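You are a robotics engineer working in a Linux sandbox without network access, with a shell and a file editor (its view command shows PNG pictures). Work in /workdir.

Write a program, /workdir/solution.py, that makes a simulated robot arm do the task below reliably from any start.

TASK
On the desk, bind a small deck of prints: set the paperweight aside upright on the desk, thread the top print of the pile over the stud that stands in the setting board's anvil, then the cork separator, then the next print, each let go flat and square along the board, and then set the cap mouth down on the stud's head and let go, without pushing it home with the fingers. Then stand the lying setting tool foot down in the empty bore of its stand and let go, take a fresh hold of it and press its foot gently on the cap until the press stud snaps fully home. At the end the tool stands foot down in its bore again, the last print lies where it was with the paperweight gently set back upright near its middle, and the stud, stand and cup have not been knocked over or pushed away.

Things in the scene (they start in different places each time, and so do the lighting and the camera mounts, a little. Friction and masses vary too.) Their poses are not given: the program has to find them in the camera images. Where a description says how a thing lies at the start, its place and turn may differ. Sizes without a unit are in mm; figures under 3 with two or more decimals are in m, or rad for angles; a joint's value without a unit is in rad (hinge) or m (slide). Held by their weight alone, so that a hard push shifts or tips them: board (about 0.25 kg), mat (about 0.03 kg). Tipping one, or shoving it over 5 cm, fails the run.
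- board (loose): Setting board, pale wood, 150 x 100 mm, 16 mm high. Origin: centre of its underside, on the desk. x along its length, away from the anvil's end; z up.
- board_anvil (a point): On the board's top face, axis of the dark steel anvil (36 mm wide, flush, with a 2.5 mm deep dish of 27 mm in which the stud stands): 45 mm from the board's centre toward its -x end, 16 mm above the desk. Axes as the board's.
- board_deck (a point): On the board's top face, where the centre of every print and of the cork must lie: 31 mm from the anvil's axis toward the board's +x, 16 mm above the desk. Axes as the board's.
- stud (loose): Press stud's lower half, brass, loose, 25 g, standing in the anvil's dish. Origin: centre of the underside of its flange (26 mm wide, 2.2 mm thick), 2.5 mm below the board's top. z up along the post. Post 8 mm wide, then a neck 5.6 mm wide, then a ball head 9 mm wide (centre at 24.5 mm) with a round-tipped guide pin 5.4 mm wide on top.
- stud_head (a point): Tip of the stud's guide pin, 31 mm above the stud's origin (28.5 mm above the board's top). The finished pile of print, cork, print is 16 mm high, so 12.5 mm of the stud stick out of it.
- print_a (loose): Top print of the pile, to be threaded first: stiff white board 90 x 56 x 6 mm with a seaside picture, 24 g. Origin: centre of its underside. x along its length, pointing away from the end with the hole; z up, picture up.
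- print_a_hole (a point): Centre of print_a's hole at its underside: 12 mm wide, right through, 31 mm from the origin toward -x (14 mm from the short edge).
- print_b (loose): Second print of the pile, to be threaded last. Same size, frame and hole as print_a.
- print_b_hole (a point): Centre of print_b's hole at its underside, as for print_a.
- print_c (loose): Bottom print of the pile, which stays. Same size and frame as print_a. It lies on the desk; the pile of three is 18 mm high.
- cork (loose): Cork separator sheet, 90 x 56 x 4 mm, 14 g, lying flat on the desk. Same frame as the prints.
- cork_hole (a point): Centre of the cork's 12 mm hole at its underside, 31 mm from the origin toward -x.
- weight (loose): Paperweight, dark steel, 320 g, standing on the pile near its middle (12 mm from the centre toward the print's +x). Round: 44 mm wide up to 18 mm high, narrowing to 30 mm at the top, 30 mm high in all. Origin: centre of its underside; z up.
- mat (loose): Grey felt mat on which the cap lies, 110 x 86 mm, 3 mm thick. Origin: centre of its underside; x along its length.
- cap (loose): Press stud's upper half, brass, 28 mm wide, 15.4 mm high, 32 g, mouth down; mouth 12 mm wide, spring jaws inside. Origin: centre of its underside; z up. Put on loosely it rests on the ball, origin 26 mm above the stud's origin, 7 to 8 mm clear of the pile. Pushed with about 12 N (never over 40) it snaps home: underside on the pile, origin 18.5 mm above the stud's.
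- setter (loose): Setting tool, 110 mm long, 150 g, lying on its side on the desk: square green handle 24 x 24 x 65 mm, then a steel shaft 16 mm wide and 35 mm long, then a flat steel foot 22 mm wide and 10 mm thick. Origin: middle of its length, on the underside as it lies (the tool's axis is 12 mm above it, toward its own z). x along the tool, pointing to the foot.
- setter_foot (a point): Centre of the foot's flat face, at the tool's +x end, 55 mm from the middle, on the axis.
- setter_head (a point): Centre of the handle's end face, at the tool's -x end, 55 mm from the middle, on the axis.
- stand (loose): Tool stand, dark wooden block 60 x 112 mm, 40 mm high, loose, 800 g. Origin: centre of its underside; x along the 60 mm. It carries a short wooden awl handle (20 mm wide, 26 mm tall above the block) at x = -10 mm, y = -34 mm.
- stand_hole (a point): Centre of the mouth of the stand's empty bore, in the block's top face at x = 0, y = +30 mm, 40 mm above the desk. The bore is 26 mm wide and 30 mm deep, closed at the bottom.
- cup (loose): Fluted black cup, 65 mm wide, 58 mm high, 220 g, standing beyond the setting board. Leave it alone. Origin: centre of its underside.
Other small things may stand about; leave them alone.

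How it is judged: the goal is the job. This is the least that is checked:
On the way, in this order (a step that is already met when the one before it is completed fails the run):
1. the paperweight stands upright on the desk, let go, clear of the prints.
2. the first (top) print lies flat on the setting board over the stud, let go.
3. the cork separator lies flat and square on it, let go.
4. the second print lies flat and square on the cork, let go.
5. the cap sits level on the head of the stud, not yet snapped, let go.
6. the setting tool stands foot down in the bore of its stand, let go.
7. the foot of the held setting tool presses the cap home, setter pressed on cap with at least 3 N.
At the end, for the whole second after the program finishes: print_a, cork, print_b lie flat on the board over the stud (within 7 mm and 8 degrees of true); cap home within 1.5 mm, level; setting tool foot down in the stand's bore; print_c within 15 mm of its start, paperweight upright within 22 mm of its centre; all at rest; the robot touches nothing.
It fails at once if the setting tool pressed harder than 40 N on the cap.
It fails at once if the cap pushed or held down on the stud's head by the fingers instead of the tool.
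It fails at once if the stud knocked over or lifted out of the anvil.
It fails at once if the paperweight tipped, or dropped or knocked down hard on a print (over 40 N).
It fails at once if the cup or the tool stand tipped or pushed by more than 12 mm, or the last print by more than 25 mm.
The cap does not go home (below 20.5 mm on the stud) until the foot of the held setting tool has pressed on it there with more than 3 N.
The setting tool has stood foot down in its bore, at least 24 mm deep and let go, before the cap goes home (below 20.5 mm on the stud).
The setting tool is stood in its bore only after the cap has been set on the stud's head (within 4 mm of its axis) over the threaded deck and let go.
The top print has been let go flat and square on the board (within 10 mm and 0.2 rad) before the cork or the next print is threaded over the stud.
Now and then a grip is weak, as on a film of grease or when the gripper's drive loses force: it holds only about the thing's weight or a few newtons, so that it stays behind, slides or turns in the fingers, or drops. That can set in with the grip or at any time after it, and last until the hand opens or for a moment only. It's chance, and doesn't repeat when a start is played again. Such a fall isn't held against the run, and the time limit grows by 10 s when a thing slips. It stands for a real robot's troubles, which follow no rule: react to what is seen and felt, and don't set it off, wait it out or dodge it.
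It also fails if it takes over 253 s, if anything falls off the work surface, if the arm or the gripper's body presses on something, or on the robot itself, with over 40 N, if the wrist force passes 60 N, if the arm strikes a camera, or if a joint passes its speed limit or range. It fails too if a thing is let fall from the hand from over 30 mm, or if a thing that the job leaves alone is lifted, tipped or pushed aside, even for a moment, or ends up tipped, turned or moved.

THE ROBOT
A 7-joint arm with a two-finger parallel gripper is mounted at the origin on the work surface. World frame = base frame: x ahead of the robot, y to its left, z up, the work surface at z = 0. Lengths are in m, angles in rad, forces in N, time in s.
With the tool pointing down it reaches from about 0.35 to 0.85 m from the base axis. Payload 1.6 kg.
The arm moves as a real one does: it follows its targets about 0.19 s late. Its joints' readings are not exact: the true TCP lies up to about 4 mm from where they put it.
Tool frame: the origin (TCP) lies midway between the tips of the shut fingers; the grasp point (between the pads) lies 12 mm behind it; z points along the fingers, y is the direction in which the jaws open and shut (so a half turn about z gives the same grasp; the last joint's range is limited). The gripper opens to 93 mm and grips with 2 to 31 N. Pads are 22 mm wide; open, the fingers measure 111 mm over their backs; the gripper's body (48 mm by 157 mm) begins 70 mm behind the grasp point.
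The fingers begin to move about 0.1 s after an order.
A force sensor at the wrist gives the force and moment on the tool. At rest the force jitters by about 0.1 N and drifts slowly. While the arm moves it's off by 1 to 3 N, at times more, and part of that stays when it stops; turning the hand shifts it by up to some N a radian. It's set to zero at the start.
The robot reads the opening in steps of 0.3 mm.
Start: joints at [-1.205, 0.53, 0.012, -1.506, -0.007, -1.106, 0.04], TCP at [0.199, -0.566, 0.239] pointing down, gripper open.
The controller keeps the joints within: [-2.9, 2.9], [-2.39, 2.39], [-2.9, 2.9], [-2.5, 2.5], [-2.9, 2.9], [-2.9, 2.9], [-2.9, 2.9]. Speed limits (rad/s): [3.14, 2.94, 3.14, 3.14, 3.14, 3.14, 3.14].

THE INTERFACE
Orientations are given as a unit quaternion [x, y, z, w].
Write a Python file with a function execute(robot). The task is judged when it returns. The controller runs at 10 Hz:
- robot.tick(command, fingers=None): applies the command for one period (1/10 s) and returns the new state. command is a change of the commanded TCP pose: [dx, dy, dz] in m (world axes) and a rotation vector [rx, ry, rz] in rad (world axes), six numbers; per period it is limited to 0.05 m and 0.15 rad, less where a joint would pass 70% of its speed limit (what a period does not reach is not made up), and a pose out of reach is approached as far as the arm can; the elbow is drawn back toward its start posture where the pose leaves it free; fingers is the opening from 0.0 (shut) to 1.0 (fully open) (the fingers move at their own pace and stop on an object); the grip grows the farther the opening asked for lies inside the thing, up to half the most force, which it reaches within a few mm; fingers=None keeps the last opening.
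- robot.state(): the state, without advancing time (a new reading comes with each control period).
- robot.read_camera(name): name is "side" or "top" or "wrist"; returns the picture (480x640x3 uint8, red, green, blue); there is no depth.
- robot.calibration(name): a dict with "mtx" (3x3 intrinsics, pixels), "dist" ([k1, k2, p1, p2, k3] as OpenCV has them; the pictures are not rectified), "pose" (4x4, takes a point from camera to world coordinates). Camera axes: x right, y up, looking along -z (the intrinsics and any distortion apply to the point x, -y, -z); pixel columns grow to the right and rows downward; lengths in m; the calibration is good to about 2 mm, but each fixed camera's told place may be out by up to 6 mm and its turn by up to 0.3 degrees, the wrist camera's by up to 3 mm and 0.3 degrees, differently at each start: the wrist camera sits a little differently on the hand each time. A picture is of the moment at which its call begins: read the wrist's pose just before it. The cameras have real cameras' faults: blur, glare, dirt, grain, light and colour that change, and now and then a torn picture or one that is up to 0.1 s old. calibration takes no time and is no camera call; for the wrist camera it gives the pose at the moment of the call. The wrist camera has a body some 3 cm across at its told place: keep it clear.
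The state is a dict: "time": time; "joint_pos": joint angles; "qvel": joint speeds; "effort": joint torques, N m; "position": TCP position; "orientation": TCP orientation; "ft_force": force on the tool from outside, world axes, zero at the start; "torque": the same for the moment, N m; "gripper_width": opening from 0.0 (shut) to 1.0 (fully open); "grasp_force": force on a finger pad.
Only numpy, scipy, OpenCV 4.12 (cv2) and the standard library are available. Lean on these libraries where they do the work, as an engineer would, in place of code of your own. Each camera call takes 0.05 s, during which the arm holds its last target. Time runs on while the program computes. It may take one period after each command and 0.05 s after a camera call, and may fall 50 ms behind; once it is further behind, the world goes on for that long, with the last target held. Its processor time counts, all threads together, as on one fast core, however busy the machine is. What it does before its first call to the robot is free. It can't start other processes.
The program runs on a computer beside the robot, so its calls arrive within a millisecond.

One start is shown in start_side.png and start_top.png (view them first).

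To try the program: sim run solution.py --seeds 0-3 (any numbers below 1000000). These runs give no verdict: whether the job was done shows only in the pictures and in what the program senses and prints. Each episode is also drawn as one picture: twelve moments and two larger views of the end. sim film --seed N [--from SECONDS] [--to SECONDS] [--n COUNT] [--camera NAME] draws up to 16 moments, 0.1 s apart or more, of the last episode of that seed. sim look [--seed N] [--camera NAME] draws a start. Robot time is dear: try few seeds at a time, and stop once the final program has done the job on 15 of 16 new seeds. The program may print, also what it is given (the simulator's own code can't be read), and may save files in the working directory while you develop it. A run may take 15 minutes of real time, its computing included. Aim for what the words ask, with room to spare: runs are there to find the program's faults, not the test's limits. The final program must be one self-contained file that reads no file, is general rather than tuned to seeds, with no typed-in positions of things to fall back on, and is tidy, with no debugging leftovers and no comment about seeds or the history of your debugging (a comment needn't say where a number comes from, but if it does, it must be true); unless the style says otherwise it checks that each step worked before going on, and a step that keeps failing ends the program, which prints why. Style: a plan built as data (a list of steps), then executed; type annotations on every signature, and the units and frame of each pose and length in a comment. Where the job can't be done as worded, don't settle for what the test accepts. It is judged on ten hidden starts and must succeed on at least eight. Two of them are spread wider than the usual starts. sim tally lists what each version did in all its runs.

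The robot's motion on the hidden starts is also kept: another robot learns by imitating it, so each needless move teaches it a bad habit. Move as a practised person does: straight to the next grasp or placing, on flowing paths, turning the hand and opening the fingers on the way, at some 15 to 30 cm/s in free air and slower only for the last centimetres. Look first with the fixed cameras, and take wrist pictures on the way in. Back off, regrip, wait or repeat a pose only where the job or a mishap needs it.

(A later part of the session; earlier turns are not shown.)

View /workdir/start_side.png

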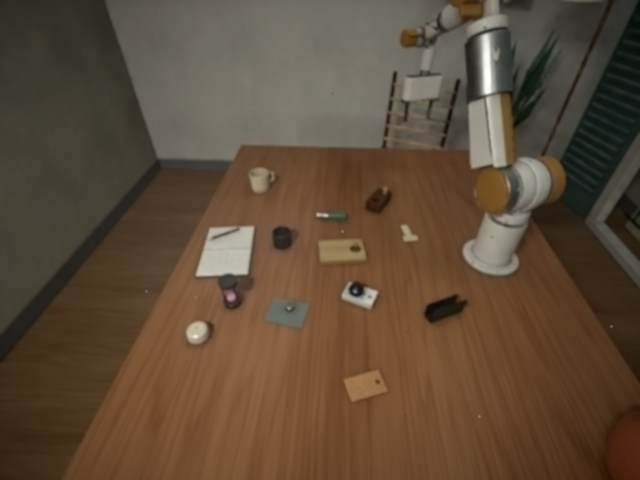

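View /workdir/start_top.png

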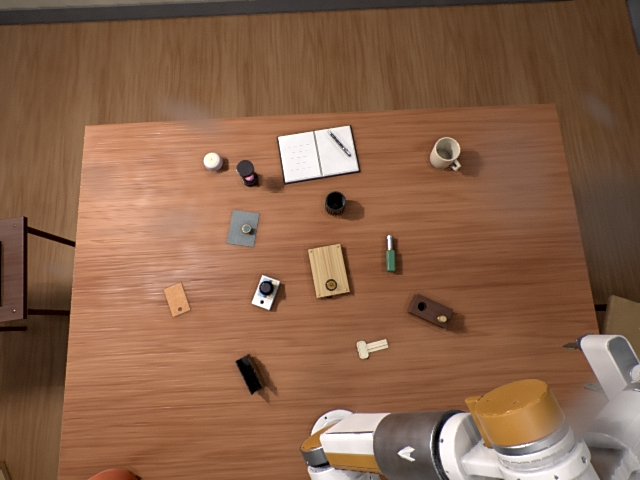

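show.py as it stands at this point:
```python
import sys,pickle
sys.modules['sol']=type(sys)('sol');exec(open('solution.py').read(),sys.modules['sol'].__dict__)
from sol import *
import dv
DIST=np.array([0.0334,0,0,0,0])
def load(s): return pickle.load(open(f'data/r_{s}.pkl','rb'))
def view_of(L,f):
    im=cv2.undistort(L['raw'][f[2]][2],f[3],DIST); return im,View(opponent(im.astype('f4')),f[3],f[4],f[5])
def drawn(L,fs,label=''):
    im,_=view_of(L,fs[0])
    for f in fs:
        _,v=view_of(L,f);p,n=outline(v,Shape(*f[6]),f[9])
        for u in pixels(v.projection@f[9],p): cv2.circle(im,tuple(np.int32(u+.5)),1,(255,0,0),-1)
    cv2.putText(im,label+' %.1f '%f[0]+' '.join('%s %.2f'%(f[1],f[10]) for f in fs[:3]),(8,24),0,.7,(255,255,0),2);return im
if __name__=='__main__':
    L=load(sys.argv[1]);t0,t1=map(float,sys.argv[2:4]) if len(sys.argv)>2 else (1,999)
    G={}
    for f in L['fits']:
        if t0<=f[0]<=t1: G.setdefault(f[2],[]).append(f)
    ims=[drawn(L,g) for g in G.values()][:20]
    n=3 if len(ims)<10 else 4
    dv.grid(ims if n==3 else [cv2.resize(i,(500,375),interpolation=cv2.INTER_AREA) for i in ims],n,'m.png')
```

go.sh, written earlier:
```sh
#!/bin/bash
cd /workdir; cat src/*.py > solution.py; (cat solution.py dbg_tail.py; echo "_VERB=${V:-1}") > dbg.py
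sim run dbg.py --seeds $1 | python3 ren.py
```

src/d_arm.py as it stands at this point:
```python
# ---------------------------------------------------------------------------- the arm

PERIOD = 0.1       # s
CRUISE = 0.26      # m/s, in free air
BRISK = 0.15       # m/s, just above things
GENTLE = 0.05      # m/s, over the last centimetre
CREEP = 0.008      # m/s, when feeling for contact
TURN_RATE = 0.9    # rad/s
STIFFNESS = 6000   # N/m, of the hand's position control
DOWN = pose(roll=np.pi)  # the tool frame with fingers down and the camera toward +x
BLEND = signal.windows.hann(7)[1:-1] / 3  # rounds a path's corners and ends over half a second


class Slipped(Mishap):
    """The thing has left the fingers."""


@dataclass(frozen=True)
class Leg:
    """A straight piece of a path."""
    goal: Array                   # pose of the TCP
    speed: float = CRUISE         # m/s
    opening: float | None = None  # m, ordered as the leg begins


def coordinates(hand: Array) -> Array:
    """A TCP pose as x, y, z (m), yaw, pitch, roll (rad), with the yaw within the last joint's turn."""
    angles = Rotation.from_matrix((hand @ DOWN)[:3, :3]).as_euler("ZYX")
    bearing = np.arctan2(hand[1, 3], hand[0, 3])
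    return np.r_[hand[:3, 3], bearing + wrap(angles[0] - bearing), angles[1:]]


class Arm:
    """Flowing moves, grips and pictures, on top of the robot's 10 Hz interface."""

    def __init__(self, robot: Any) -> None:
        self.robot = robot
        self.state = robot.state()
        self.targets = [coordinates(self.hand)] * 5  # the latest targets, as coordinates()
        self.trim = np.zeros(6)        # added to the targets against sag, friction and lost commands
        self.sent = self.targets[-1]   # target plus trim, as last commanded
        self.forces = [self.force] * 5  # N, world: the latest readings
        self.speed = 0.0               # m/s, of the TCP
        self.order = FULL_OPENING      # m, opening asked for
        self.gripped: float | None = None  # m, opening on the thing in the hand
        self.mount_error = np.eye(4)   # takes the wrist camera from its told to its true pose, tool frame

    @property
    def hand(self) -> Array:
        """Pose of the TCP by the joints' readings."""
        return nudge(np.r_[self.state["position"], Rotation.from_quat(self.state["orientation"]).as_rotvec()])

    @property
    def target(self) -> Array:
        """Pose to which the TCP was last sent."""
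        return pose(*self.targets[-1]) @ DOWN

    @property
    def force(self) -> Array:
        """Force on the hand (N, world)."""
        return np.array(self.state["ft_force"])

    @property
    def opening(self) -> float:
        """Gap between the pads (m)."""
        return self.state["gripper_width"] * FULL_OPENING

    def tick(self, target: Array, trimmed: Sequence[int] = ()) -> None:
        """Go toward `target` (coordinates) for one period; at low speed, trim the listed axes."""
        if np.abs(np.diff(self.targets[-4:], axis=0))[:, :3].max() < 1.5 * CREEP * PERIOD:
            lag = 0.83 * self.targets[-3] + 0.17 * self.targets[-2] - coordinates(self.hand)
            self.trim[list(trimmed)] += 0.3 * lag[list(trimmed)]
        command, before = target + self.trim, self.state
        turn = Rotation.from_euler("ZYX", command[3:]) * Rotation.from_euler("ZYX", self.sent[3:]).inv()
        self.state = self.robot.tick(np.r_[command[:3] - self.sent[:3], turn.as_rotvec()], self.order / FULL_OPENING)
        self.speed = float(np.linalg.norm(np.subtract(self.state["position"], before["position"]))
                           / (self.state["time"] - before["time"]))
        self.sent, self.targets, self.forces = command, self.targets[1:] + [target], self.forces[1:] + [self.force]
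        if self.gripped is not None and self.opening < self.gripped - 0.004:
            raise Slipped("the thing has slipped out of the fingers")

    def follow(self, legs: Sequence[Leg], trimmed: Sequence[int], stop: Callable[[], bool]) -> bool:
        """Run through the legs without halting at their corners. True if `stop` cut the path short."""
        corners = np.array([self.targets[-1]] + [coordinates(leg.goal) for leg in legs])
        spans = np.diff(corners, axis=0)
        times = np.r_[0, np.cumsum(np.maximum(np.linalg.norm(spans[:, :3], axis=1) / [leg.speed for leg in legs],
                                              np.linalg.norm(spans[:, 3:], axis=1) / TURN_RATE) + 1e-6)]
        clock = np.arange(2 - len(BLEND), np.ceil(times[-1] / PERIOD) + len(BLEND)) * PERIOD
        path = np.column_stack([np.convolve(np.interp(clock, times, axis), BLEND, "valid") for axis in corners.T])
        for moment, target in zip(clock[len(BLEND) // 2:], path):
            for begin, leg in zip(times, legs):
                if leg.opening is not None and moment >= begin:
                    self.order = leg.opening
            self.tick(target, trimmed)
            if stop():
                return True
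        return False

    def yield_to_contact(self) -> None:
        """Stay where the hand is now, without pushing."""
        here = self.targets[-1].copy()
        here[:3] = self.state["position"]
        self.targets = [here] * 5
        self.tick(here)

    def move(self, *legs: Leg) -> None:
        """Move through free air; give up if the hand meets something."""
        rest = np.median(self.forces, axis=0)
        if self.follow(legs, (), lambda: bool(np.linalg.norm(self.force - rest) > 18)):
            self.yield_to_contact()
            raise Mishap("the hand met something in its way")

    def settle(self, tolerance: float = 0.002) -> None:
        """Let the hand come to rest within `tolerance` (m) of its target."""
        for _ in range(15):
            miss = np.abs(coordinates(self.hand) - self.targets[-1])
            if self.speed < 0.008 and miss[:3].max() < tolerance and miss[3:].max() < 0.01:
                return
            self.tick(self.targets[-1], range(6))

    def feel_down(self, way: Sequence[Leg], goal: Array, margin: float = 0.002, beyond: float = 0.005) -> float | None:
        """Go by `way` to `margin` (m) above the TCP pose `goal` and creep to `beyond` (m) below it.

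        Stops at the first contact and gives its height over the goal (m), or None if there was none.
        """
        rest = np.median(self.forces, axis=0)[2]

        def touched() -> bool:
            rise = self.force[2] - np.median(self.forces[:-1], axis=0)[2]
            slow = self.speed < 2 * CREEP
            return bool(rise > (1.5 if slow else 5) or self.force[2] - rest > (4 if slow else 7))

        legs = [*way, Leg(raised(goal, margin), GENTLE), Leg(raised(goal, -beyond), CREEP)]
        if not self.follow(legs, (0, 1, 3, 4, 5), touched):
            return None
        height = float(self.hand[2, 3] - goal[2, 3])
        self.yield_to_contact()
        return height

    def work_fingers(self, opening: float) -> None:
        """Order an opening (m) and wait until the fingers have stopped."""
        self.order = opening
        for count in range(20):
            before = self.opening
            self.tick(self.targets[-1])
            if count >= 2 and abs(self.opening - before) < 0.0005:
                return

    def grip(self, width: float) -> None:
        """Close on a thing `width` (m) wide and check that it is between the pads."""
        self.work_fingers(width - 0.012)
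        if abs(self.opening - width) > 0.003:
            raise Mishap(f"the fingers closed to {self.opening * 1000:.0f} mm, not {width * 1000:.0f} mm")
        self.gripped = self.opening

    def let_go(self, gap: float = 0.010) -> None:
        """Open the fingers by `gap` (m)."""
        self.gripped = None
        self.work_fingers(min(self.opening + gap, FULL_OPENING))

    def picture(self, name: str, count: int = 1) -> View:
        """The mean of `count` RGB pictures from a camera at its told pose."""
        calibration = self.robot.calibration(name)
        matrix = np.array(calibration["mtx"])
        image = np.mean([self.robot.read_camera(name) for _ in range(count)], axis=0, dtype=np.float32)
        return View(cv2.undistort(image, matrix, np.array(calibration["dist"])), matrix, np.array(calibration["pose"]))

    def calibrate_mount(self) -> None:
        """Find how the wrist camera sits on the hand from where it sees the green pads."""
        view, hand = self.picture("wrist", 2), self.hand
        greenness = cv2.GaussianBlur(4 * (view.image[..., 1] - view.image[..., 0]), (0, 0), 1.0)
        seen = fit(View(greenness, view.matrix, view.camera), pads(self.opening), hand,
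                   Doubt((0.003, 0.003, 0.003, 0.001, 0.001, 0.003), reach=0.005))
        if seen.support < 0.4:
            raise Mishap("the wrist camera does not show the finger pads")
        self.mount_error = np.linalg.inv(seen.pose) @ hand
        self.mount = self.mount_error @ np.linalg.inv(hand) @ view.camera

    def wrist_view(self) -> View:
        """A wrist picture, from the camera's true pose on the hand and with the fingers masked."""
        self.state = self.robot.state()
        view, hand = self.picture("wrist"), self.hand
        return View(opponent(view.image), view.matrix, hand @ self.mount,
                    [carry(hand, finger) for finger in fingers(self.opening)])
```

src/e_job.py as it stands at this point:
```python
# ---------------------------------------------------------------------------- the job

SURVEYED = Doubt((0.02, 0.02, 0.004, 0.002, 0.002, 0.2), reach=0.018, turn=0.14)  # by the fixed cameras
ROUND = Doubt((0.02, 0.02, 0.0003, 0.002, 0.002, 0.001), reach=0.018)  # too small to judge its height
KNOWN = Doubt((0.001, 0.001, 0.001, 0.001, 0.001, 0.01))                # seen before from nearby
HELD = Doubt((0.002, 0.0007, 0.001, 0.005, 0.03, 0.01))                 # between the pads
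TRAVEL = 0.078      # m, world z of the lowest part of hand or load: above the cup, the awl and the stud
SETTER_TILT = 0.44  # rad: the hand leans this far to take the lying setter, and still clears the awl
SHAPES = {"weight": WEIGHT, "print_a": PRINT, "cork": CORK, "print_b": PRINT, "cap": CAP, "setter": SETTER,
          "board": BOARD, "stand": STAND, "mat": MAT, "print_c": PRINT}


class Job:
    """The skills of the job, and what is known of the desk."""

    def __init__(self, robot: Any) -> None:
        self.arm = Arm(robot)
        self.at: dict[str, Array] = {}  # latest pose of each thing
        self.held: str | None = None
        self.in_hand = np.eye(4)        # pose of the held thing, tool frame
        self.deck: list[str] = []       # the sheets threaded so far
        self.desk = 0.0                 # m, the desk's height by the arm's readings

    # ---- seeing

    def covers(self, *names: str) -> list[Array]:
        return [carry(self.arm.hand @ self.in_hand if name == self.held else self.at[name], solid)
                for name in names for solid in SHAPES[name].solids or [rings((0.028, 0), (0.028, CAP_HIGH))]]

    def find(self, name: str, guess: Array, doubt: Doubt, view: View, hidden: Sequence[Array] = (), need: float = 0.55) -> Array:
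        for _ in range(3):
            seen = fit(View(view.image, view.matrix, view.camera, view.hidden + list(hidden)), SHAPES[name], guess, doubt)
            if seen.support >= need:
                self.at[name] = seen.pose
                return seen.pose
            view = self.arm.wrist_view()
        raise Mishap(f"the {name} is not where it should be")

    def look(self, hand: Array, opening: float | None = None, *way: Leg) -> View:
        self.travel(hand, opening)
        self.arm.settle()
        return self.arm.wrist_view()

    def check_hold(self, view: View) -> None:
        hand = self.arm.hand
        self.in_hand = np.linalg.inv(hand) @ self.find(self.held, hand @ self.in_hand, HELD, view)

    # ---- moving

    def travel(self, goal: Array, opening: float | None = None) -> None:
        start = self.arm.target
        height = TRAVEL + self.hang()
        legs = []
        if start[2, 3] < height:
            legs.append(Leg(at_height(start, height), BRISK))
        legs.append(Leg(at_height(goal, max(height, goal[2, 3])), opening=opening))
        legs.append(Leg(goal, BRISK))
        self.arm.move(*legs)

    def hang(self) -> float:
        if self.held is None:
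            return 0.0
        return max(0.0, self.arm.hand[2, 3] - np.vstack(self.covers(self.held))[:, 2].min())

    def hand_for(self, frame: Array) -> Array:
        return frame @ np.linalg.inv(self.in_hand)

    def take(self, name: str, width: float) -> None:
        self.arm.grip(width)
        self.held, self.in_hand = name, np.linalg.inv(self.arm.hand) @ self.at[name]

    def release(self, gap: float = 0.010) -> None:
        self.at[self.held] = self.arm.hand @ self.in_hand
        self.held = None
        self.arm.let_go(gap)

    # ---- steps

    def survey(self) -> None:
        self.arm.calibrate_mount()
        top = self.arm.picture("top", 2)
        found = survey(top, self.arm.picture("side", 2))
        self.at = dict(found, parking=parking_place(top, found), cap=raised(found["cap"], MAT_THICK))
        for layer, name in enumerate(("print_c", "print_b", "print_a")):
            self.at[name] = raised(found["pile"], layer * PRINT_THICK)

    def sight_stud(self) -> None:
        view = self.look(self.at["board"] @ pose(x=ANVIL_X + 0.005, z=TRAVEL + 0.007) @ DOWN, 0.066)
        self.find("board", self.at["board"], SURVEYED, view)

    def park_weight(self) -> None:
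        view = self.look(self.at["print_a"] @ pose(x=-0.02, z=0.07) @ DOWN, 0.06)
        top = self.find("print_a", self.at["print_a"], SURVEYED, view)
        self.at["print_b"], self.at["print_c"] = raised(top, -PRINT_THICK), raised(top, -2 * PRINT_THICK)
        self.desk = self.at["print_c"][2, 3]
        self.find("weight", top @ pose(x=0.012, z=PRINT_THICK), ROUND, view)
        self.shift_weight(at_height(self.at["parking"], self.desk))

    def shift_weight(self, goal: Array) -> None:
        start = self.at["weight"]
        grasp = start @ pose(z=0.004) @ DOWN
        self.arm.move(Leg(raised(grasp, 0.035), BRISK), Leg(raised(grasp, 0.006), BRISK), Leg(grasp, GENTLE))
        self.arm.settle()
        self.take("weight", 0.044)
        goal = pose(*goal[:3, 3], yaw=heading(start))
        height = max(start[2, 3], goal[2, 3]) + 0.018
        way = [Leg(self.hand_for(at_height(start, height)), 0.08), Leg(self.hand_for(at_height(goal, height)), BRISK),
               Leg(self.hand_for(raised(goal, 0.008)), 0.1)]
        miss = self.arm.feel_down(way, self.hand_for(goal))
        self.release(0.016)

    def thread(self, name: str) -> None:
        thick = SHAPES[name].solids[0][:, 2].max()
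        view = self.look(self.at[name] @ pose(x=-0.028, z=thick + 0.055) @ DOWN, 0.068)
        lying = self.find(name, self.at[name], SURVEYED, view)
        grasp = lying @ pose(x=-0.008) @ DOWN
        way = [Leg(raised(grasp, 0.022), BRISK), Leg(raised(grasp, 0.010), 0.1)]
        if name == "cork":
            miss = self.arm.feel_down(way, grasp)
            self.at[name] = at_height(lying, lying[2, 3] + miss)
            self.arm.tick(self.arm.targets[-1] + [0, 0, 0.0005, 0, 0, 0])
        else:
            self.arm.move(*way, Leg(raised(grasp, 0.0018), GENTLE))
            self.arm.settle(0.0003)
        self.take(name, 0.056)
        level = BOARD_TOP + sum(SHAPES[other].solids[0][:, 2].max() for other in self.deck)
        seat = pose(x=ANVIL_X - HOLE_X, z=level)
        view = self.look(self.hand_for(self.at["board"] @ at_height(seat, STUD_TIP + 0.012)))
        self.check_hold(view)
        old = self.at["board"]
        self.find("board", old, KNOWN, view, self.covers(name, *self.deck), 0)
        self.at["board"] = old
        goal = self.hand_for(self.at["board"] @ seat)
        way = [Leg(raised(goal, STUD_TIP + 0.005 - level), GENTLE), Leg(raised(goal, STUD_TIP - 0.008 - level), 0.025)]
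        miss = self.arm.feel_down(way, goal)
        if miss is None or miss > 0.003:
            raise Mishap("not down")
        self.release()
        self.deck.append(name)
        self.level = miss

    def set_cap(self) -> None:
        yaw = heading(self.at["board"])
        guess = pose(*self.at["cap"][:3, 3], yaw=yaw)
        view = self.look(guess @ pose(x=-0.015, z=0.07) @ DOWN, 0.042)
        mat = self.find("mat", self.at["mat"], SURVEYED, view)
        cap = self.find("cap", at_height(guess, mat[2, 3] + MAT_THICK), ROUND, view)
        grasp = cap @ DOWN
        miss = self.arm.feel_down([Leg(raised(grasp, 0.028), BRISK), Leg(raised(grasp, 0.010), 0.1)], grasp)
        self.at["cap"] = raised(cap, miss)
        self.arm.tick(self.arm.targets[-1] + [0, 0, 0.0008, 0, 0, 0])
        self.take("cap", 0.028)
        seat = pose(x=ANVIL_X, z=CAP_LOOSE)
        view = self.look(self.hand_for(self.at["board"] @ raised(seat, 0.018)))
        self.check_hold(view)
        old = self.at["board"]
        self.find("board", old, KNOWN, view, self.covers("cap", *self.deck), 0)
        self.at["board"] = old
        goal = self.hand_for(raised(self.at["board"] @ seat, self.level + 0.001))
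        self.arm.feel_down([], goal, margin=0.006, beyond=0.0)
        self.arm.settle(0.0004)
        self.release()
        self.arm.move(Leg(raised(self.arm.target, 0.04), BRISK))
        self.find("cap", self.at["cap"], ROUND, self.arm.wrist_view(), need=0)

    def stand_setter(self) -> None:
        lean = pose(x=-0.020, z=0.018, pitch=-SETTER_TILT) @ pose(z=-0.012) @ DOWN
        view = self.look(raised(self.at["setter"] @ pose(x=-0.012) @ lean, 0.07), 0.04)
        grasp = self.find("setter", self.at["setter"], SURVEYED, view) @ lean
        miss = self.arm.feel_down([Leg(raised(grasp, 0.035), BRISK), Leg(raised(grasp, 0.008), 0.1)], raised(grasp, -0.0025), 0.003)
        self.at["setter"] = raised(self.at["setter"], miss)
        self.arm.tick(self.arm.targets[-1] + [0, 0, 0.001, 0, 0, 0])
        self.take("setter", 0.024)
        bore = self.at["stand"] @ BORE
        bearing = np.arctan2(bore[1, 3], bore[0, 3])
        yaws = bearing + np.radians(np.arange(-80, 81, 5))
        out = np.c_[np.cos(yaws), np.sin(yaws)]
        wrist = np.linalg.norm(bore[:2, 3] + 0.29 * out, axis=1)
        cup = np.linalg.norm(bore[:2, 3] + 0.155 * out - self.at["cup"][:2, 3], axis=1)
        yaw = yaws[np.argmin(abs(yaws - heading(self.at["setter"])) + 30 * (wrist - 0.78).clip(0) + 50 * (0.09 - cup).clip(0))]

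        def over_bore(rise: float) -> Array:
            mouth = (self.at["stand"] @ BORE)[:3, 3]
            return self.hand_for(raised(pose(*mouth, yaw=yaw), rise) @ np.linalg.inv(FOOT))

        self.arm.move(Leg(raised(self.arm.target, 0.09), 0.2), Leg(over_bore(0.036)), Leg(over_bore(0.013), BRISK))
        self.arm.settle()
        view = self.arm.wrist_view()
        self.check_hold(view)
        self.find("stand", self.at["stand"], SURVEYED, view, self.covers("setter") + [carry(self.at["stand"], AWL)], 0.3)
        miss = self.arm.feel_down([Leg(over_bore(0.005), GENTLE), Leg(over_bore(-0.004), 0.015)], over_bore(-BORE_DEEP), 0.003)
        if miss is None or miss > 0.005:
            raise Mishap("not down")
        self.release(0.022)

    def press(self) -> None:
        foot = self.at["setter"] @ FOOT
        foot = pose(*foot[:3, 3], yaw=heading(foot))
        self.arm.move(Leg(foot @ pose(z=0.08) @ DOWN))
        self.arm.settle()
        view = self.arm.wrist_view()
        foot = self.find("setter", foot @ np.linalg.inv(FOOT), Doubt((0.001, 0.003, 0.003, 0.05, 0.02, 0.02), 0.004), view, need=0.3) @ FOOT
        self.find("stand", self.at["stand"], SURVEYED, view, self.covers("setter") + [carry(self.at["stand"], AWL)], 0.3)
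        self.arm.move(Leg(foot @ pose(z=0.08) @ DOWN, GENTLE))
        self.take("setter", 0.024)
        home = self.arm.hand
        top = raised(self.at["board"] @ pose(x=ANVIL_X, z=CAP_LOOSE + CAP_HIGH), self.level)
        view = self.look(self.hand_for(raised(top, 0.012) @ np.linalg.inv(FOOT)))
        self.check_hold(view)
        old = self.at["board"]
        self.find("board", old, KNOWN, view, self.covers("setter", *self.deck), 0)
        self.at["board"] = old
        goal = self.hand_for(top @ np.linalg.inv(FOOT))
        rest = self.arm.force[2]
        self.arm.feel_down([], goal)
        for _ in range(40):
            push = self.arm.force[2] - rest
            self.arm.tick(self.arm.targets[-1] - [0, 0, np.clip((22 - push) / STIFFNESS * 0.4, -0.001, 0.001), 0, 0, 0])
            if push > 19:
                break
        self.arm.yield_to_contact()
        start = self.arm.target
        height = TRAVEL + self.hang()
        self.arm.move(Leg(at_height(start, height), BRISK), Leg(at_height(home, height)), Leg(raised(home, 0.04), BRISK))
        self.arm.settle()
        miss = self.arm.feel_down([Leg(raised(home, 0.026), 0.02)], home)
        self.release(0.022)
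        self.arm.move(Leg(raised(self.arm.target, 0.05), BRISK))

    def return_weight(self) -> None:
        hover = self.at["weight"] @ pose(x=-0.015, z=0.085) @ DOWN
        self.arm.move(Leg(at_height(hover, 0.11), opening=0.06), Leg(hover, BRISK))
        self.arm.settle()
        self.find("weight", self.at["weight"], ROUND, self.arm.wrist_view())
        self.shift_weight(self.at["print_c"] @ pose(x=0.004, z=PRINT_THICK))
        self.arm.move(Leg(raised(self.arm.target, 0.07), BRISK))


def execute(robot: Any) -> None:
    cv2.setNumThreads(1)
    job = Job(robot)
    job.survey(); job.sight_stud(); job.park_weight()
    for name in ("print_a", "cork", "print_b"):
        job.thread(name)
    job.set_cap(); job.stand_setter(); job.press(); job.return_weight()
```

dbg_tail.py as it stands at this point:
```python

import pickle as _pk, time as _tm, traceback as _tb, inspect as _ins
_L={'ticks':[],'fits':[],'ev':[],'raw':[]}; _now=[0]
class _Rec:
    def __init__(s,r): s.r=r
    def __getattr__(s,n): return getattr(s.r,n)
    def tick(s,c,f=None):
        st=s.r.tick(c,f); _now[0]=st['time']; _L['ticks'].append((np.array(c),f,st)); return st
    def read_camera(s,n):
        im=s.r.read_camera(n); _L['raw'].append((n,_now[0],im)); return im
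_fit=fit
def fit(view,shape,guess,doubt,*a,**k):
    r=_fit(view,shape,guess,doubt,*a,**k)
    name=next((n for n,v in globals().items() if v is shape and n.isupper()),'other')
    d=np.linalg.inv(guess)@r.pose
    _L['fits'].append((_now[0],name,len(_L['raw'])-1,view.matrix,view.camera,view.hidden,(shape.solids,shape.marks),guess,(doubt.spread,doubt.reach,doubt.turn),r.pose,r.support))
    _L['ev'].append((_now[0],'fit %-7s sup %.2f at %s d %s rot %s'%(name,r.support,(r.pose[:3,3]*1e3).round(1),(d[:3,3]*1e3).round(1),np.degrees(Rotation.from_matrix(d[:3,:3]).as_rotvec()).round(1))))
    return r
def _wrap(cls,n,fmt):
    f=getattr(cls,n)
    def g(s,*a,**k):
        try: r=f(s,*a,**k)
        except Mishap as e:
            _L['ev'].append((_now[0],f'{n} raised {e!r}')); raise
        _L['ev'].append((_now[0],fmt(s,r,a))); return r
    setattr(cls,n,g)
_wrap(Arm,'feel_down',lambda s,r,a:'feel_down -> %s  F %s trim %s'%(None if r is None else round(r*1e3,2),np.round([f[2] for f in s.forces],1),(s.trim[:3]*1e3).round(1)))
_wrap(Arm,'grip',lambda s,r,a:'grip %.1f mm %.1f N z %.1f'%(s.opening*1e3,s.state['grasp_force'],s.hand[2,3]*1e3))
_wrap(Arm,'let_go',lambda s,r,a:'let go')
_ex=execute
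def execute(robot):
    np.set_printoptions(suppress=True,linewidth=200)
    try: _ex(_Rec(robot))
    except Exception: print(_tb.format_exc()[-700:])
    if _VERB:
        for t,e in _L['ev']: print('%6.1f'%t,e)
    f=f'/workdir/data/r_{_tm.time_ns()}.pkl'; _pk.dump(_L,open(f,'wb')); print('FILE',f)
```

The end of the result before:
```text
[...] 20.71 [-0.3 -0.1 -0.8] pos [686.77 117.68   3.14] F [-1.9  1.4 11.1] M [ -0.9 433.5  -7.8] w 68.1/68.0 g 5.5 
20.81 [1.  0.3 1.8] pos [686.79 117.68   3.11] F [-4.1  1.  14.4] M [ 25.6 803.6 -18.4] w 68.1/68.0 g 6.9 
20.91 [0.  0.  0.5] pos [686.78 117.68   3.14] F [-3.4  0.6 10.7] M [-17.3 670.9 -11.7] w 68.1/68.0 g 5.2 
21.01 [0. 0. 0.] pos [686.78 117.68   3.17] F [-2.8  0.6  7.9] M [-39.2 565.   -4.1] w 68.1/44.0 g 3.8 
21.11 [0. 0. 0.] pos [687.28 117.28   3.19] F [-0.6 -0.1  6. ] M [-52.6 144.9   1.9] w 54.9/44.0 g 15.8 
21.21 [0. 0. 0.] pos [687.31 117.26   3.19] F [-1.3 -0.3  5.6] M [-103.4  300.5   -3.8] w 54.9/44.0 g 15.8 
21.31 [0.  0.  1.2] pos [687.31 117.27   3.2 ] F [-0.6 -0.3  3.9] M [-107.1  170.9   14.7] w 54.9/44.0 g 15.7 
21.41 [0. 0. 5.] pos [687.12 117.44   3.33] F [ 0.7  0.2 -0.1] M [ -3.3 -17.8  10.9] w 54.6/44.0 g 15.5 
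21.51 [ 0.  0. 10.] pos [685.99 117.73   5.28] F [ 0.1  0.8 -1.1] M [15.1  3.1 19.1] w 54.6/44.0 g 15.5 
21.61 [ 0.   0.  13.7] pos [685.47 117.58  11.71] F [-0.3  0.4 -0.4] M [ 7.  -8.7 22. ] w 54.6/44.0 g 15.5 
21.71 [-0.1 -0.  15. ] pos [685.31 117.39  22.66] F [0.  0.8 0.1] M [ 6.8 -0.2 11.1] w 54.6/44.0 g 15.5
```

```bash
cd /workdir; python3 - <<'E'
s=open('src/d_arm.py').read()
a=s.index('    def tick(');b=s.index('    def work_fingers')
s=s[:a]+'''    def tick(self, target: Array) -> None:
        """Go toward `target` (as coordinates()) for one period."""
        before, last = self.state, self.targets[-1]
        turn = Rotation.from_euler("ZYX", target[3:]) * Rotation.from_euler("ZYX", last[3:]).inv()
        self.state = self.robot.tick(np.r_[target[:3] - last[:3], turn.as_rotvec()], self.order / FULL_OPENING)
        self.speed = float(np.linalg.norm(np.subtract(self.state["position"], before["position"]))
                           / (self.state["time"] - before["time"]))
        self.targets, self.forces = self.targets[1:] + [target], self.forces[1:] + [self.force]
        if self.gripped is not None and self.opening < self.gripped - 0.004:
            raise Slipped("the thing has slipped out of the fingers")

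    def follow(self, legs: Sequence[Leg], stop: Callable[[], bool]) -> bool:
        """Run through the legs without halting at their corners. True if `stop` cut the path short."""
        corners = np.array([self.targets[-1]] + [coordinates(leg.goal) for leg in legs])
        spans = np.diff(corners, axis=0)
        times = np.r_[0, np.cumsum(np.maximum(np.linalg.norm(spans[:, :3], axis=1) / [leg.speed for leg in legs],
                                              np.linalg.norm(spans[:, 3:], axis=1) / TURN_RATE) + 1e-6)]
        clock = np.arange(2 - len(BLEND), np.ceil(times[-1] / PERIOD) + len(BLEND)) * PERIOD
        path = np.column_stack([np.convolve(np.interp(clock, times, axis), BLEND, "valid") for axis in corners.T])
        for moment, target in zip(clock[len(BLEND) // 2:], path):
            for begin, leg in zip(times, legs):
                if leg.opening is not None and moment >= begin:
                    self.order = leg.opening
            self.tick(target)
            if stop():
                return True
        return False

    def hold_at(self, z: float) -> None:
        """Stop going up or down, at the height `z` (m, world)."""
        self.tick(np.r_[self.targets[-1][:2], z, self.targets[-1][3:]])

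    def move(self, *legs: Leg) -> None:
        """Move through free air; give up if the hand meets something."""
        rest = np.median(self.forces, axis=0)
        if self.follow(legs, lambda: bool(np.linalg.norm(self.force - rest) > 25)):
            self.tick(coordinates(self.hand))
            raise Mishap("the hand met something in its way")

    def settle(self) -> None:
        """Let the hand come to rest at its target, making up what a joint's speed limit cut from the moves."""
        for count in range(30):
            goal, here = self.targets[-1], coordinates(self.hand)
            miss = np.abs(here - goal)
            if self.speed < 0.008 and miss[:3].max() < 0.002 and miss[3:].max() < 0.01:
                return
            if count % 10 == 5 and self.speed < 0.004:
                self.targets[-1] = here
                self.move(Leg(pose(*goal) @ DOWN, BRISK))
            self.tick(goal)
        raise Mishap("the arm can't reach its target")

    def lower(self, way: Sequence[Leg], goal: Array, beyond: float = 0.0, margin: float = 0.002) -> float | None:
        """Go by `way` to `margin` (m) above the TCP pose `goal`, then creep to `beyond` (m) below it.

        Stops at the first contact and gives its height over the goal (m), or None if there was none.
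        """
        floor = goal[2, 3] - beyond
        felt: list[float] = []  # N, upward force since the hand began to sink
        touched = False

        def arrived() -> bool:
            nonlocal touched
            if self.targets[-1][2] < self.targets[-2][2] - 1e-5:
                felt.append(self.force[2])
            if len(felt) > 2:
                touched = felt[-1] - np.median(felt[-9:-1]) > (1.5 if self.speed < 0.015 else 4.5)
            return touched or (len(felt) > 2 and self.hand[2, 3] < floor + 0.0004)

        self.follow([*way, Leg(raised(goal, margin), GENTLE), Leg(raised(goal, -beyond - 0.003), CREEP)], arrived)
        height = self.hand[2, 3]
        self.hold_at(height + 0.0004 if touched else floor)
        return float(height - goal[2, 3]) if touched else None

'''+s[b:]
s=s.replace('''        self.trim = np.zeros(6)        # added to the targets against sag, friction and lost commands
        self.sent = self.targets[-1]   # target plus trim, as last commanded
''','').replace('CREEP = 0.008 ','CREEP = 0.005 ')
open('src/d_arm.py','w').write(s)
s=open('src/e_job.py').read()
s=s.replace('''        self.arm.move(Leg(raised(grasp, 0.035), BRISK), Leg(raised(grasp, 0.006), BRISK), Leg(grasp, GENTLE))
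        self.arm.settle()
''','''        self.arm.lower([Leg(raised(grasp, 0.035), BRISK), Leg(raised(grasp, 0.008), BRISK)], grasp, margin=0)
''').replace('feel_down(way, self.hand_for(goal))','lower(way, self.hand_for(goal), 0.005)').replace('feel_down(way, grasp)','lower(way, grasp, 0.004)')
s=s.replace("self.arm.tick(self.arm.targets[-1] + [0, 0, 0.0005, 0, 0, 0])","self.arm.hold_at(self.at[name][2, 3] + 0.0012)")
s=s.replace('''            self.arm.move(*way, Leg(raised(grasp, 0.0018), GENTLE))
            self.arm.settle(0.0003)
''','''            self.arm.lower(way, raised(grasp, 0.0015), margin=0.001)
''').replace('feel_down(way, goal)','lower(way, goal, 0.005)').replace('feel_down([Leg(raised(grasp, 0.028), BRISK), Leg(raised(grasp, 0.010), 0.1)], grasp)','lower([Leg(raised(grasp, 0.028), BRISK), Leg(raised(grasp, 0.010), 0.1)], grasp, 0.004)')
s=s.replace('''feel_down([], goal, margin=0.006, beyond=0.0)
        self.arm.settle(0.0004)''','lower([], goal, margin=0.006)').replace('raised(grasp, -0.0025), 0.003)','raised(grasp, -0.0025), 0.005)').replace('over_bore(-BORE_DEEP), 0.003','over_bore(-BORE_DEEP), 0.005').replace('feel_down([], goal)','lower([], goal, 0.004)').replace('0.02)], home)','0.02)], home, 0.005)').replace('feel_down','lower')
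s=s.replace('''        self.arm.yield_to_contact()
''','''        self.arm.hold_at(self.arm.hand[2, 3])
''')
open('src/e_job.py','w').write(s)
s=open('dbg_tail.py').read()
s=s.replace("'feel_down',lambda s,r,a:'feel_down -> %s  F %s trim %s'","'lower',lambda s,r,a:'lower -> %s  F %s off %s'").replace("(s.trim[:3]*1e3)","((s.hand-a[1])[:3,3]*1e3)")
open('dbg_tail.py','w').write(s)
E
./go.sh 1; python3 show.py 1
```

View /workdir/m.png

```text
seed 1: ran (57.22 s, 0.67 s of it while the program computed)
  peaks (forces smoothed over 0.04 s; joint_speed as a share of its limit): {'wrist_N': 11.17, 'joint_speed': 0.31}
  printed:
    Traceback (most recent call last):
      File "/workdir/dbg.py", line 887, in execute
        try: _ex(_Rec(robot))
             ~~~^^^^^^^^^^^^^
      File "/workdir/dbg.py", line 854, in execute
        job.set_cap(); job.stand_setter(); job.press(); job.return_weight()
                       ~~~~~~~~~~~~~~~~^^
      File "/workdir/dbg.py", line 802, in stand_setter
        raise Mishap("not down")
    program.Mishap: not down
    
       0.0 fit other   sup 0.70 at [ 200.6 -564.4  238.2] d [-1.  -1.6  0.3] rot [ 0.  -0.  -0.2]
       4.0 fit BOARD   sup 1.00 at [474.5 -33.2   4.2] d [  0.2 -11.2   4.2] rot [ 0.   0.  -2.2]
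       6.5 fit PRINT   sup 0.98 at [615.  304.7  16.3] d [  5.4 -10.6   4.3] rot [-0.  -0.1 -4.1]
       6.5 fit WEIGHT  sup 0.93 at [626.7 302.4  22.1] d [-0.1  0.  -0.2] rot [-0.  0.  0.]
       7.9 lower -> None  F [ 0.3 -0.2  0.1  0.6  0.1] off [ 0.1  0.2 -1.1]
       8.2 grip 43.0 mm 15.5 N z 25.1
      10.6 lower -> -0.64  F [-2.9 -3.3 -3.1  4.9  5.6] off [ 0.2 -0.1 -0.6]
      11.0 let go
      12.6 fit PRINT   sup 0.96 at [615.1 304.7  16.4] d [ 0.1 -0.1  0.1] rot [-0.  -0.1 -0. ]
      14.1 lower -> None  F [-0.3 -0.1 -0.4 -0.3  0.1] off [ 0.4  0.2 -0.6]
      14.3 grip 54.9 mm 15.5 N z 17.3
      17.1 fit PRINT   sup 0.89 at [460.3 -37.9  60.4] d [-0.5  0.2 -0.5] rot [ 0.   0.6 -0.1]
      17.1 fit BOARD   sup 1.00 at [474.5 -33.2   3.6] d [ 0.   0.  -0.6] rot [ 0. -0.  0.]
      19.4 lower -> -1.43  F [-0.2 -0.3 -0.1  2.6  7.1] off [-0.1 -0.  -1.6]
      19.8 let go
      22.1 fit CORK    sup 0.96 at [693.7 116.6   3.6] d [ 5.6 -6.7  3.6] rot [0.  0.  1.8]
      23.7 lower -> -0.38  F [0.3 0.2 0.  3.6 9.2] off [ 0.2  0.  -0.5]
      24.1 grip 54.6 mm 15.5 N z 3.8
      26.5 fit CORK    sup 0.83 at [461.5 -38.3  61.4] d [-0.3  0.   0.5] rot [ 0.1  0.2 -0.1]
      26.5 fit BOARD   sup 1.00 at [474.5 -33.2   3.6] d [ 0.   0.  -0.6] rot [ 0. -0. -0.]
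      28.9 lower -> -2.16  F [ 0.1 -0.2  0.1  9.  10.8] off [-0.1 -0.1 -2.2]
      29.3 let go
      31.9 fit PRINT   sup 0.95 at [615.  304.9  10.3] d [-0.1  0.1  0. ] rot [ 0.  -0.1 -0. ]
      33.3 lower -> None  F [ 0.3  0.5 -0.1  0.4  0.2] off [ 0.1  0.1 -0.8]
      33.6 grip 55.3 mm 15.5 N z 11.3
      36.4 fit PRINT   sup 0.90 at [460.7 -37.9  60.9] d [-0.1  0.1  0.1] rot [ 0.   0.6 -0. ]
      36.4 fit BOARD   sup 1.00 at [474.5 -33.2   3.6] d [ 0.   0.  -0.5] rot [ 0. -0.  0.]
      38.5 lower -> -1.38  F [-0.2 -0.  -0.1  2.1  7.5] off [-0.2 -0.  -1.5]
      38.9 let go
      40.8 fit MAT     sup 1.00 at [421.9 166.5   2.3] d [ 8.7 -5.6  2.3] rot [ 0.  -0.  -2.1]
      40.8 fit CAP     sup 0.99 at [443.2 157.2   5.3] d [  2.7 -10.4   0. ] rot [0. 0. 0.]
      42.5 lower -> -0.47  F [ 0.3  0.3  0.4  8.9 10.3] off [ 0.2  0.1 -0.5]
      42.9 grip 26.7 mm 15.5 N z 5.5
      45.0 fit CAP     sup 0.83 at [432.1 -47.7  62.3] d [-0.3  0.2  0.2] rot [ 0.2 -0.5 -0. ]
      45.0 fit BOARD   sup 0.99 at [474.5 -33.1   3.6] d [ 0.   0.1 -0.6] rot [-0. -0.  0.]
      47.0 lower -> None  F [-0.2 -0.3 -0.1 -0.1 -0.1] off [ 0.1 -0.1 -0.2]
      47.4 let go
      48.1 fit CAP     sup 0.79 at [433.5 -48.4  43.1] d [ 1.1  0.2 -0. ] rot [ 0.   0.1 -0. ]
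      49.7 fit SETTER  sup 0.80 at [ 623.8 -134.5   -0.2] d [ -0.4 -14.2  -0.2] rot [-0.1 -0.  -0.8]
      51.3 lower -> 1.41  F [ 0.3  0.8  0.9  8.1 10.2] off [ 0.2 -0.1  1.3]
      51.7 grip 23.8 mm 15.5 N z 6.8
      54.8 fit SETTER  sup 0.75 at [ 445.3 -301.8  111.6] d [-2.3 -0.2  2. ] rot [-0.1  0.9 -0. ]
      54.8 fit STAND   sup 0.80 at [ 445.5 -340.8    2.1] d [  3.4 -14.4   2.1] rot [-0.1  0.  -1.5]
      55.9 lower -> 31.61  F [-2.2 -1.9 -2.2  2.   5.7] off [-0.1 -0.  31.4]
seed 1 drawn, picture: /workdir/pics/film_28_1.png
1 run
```

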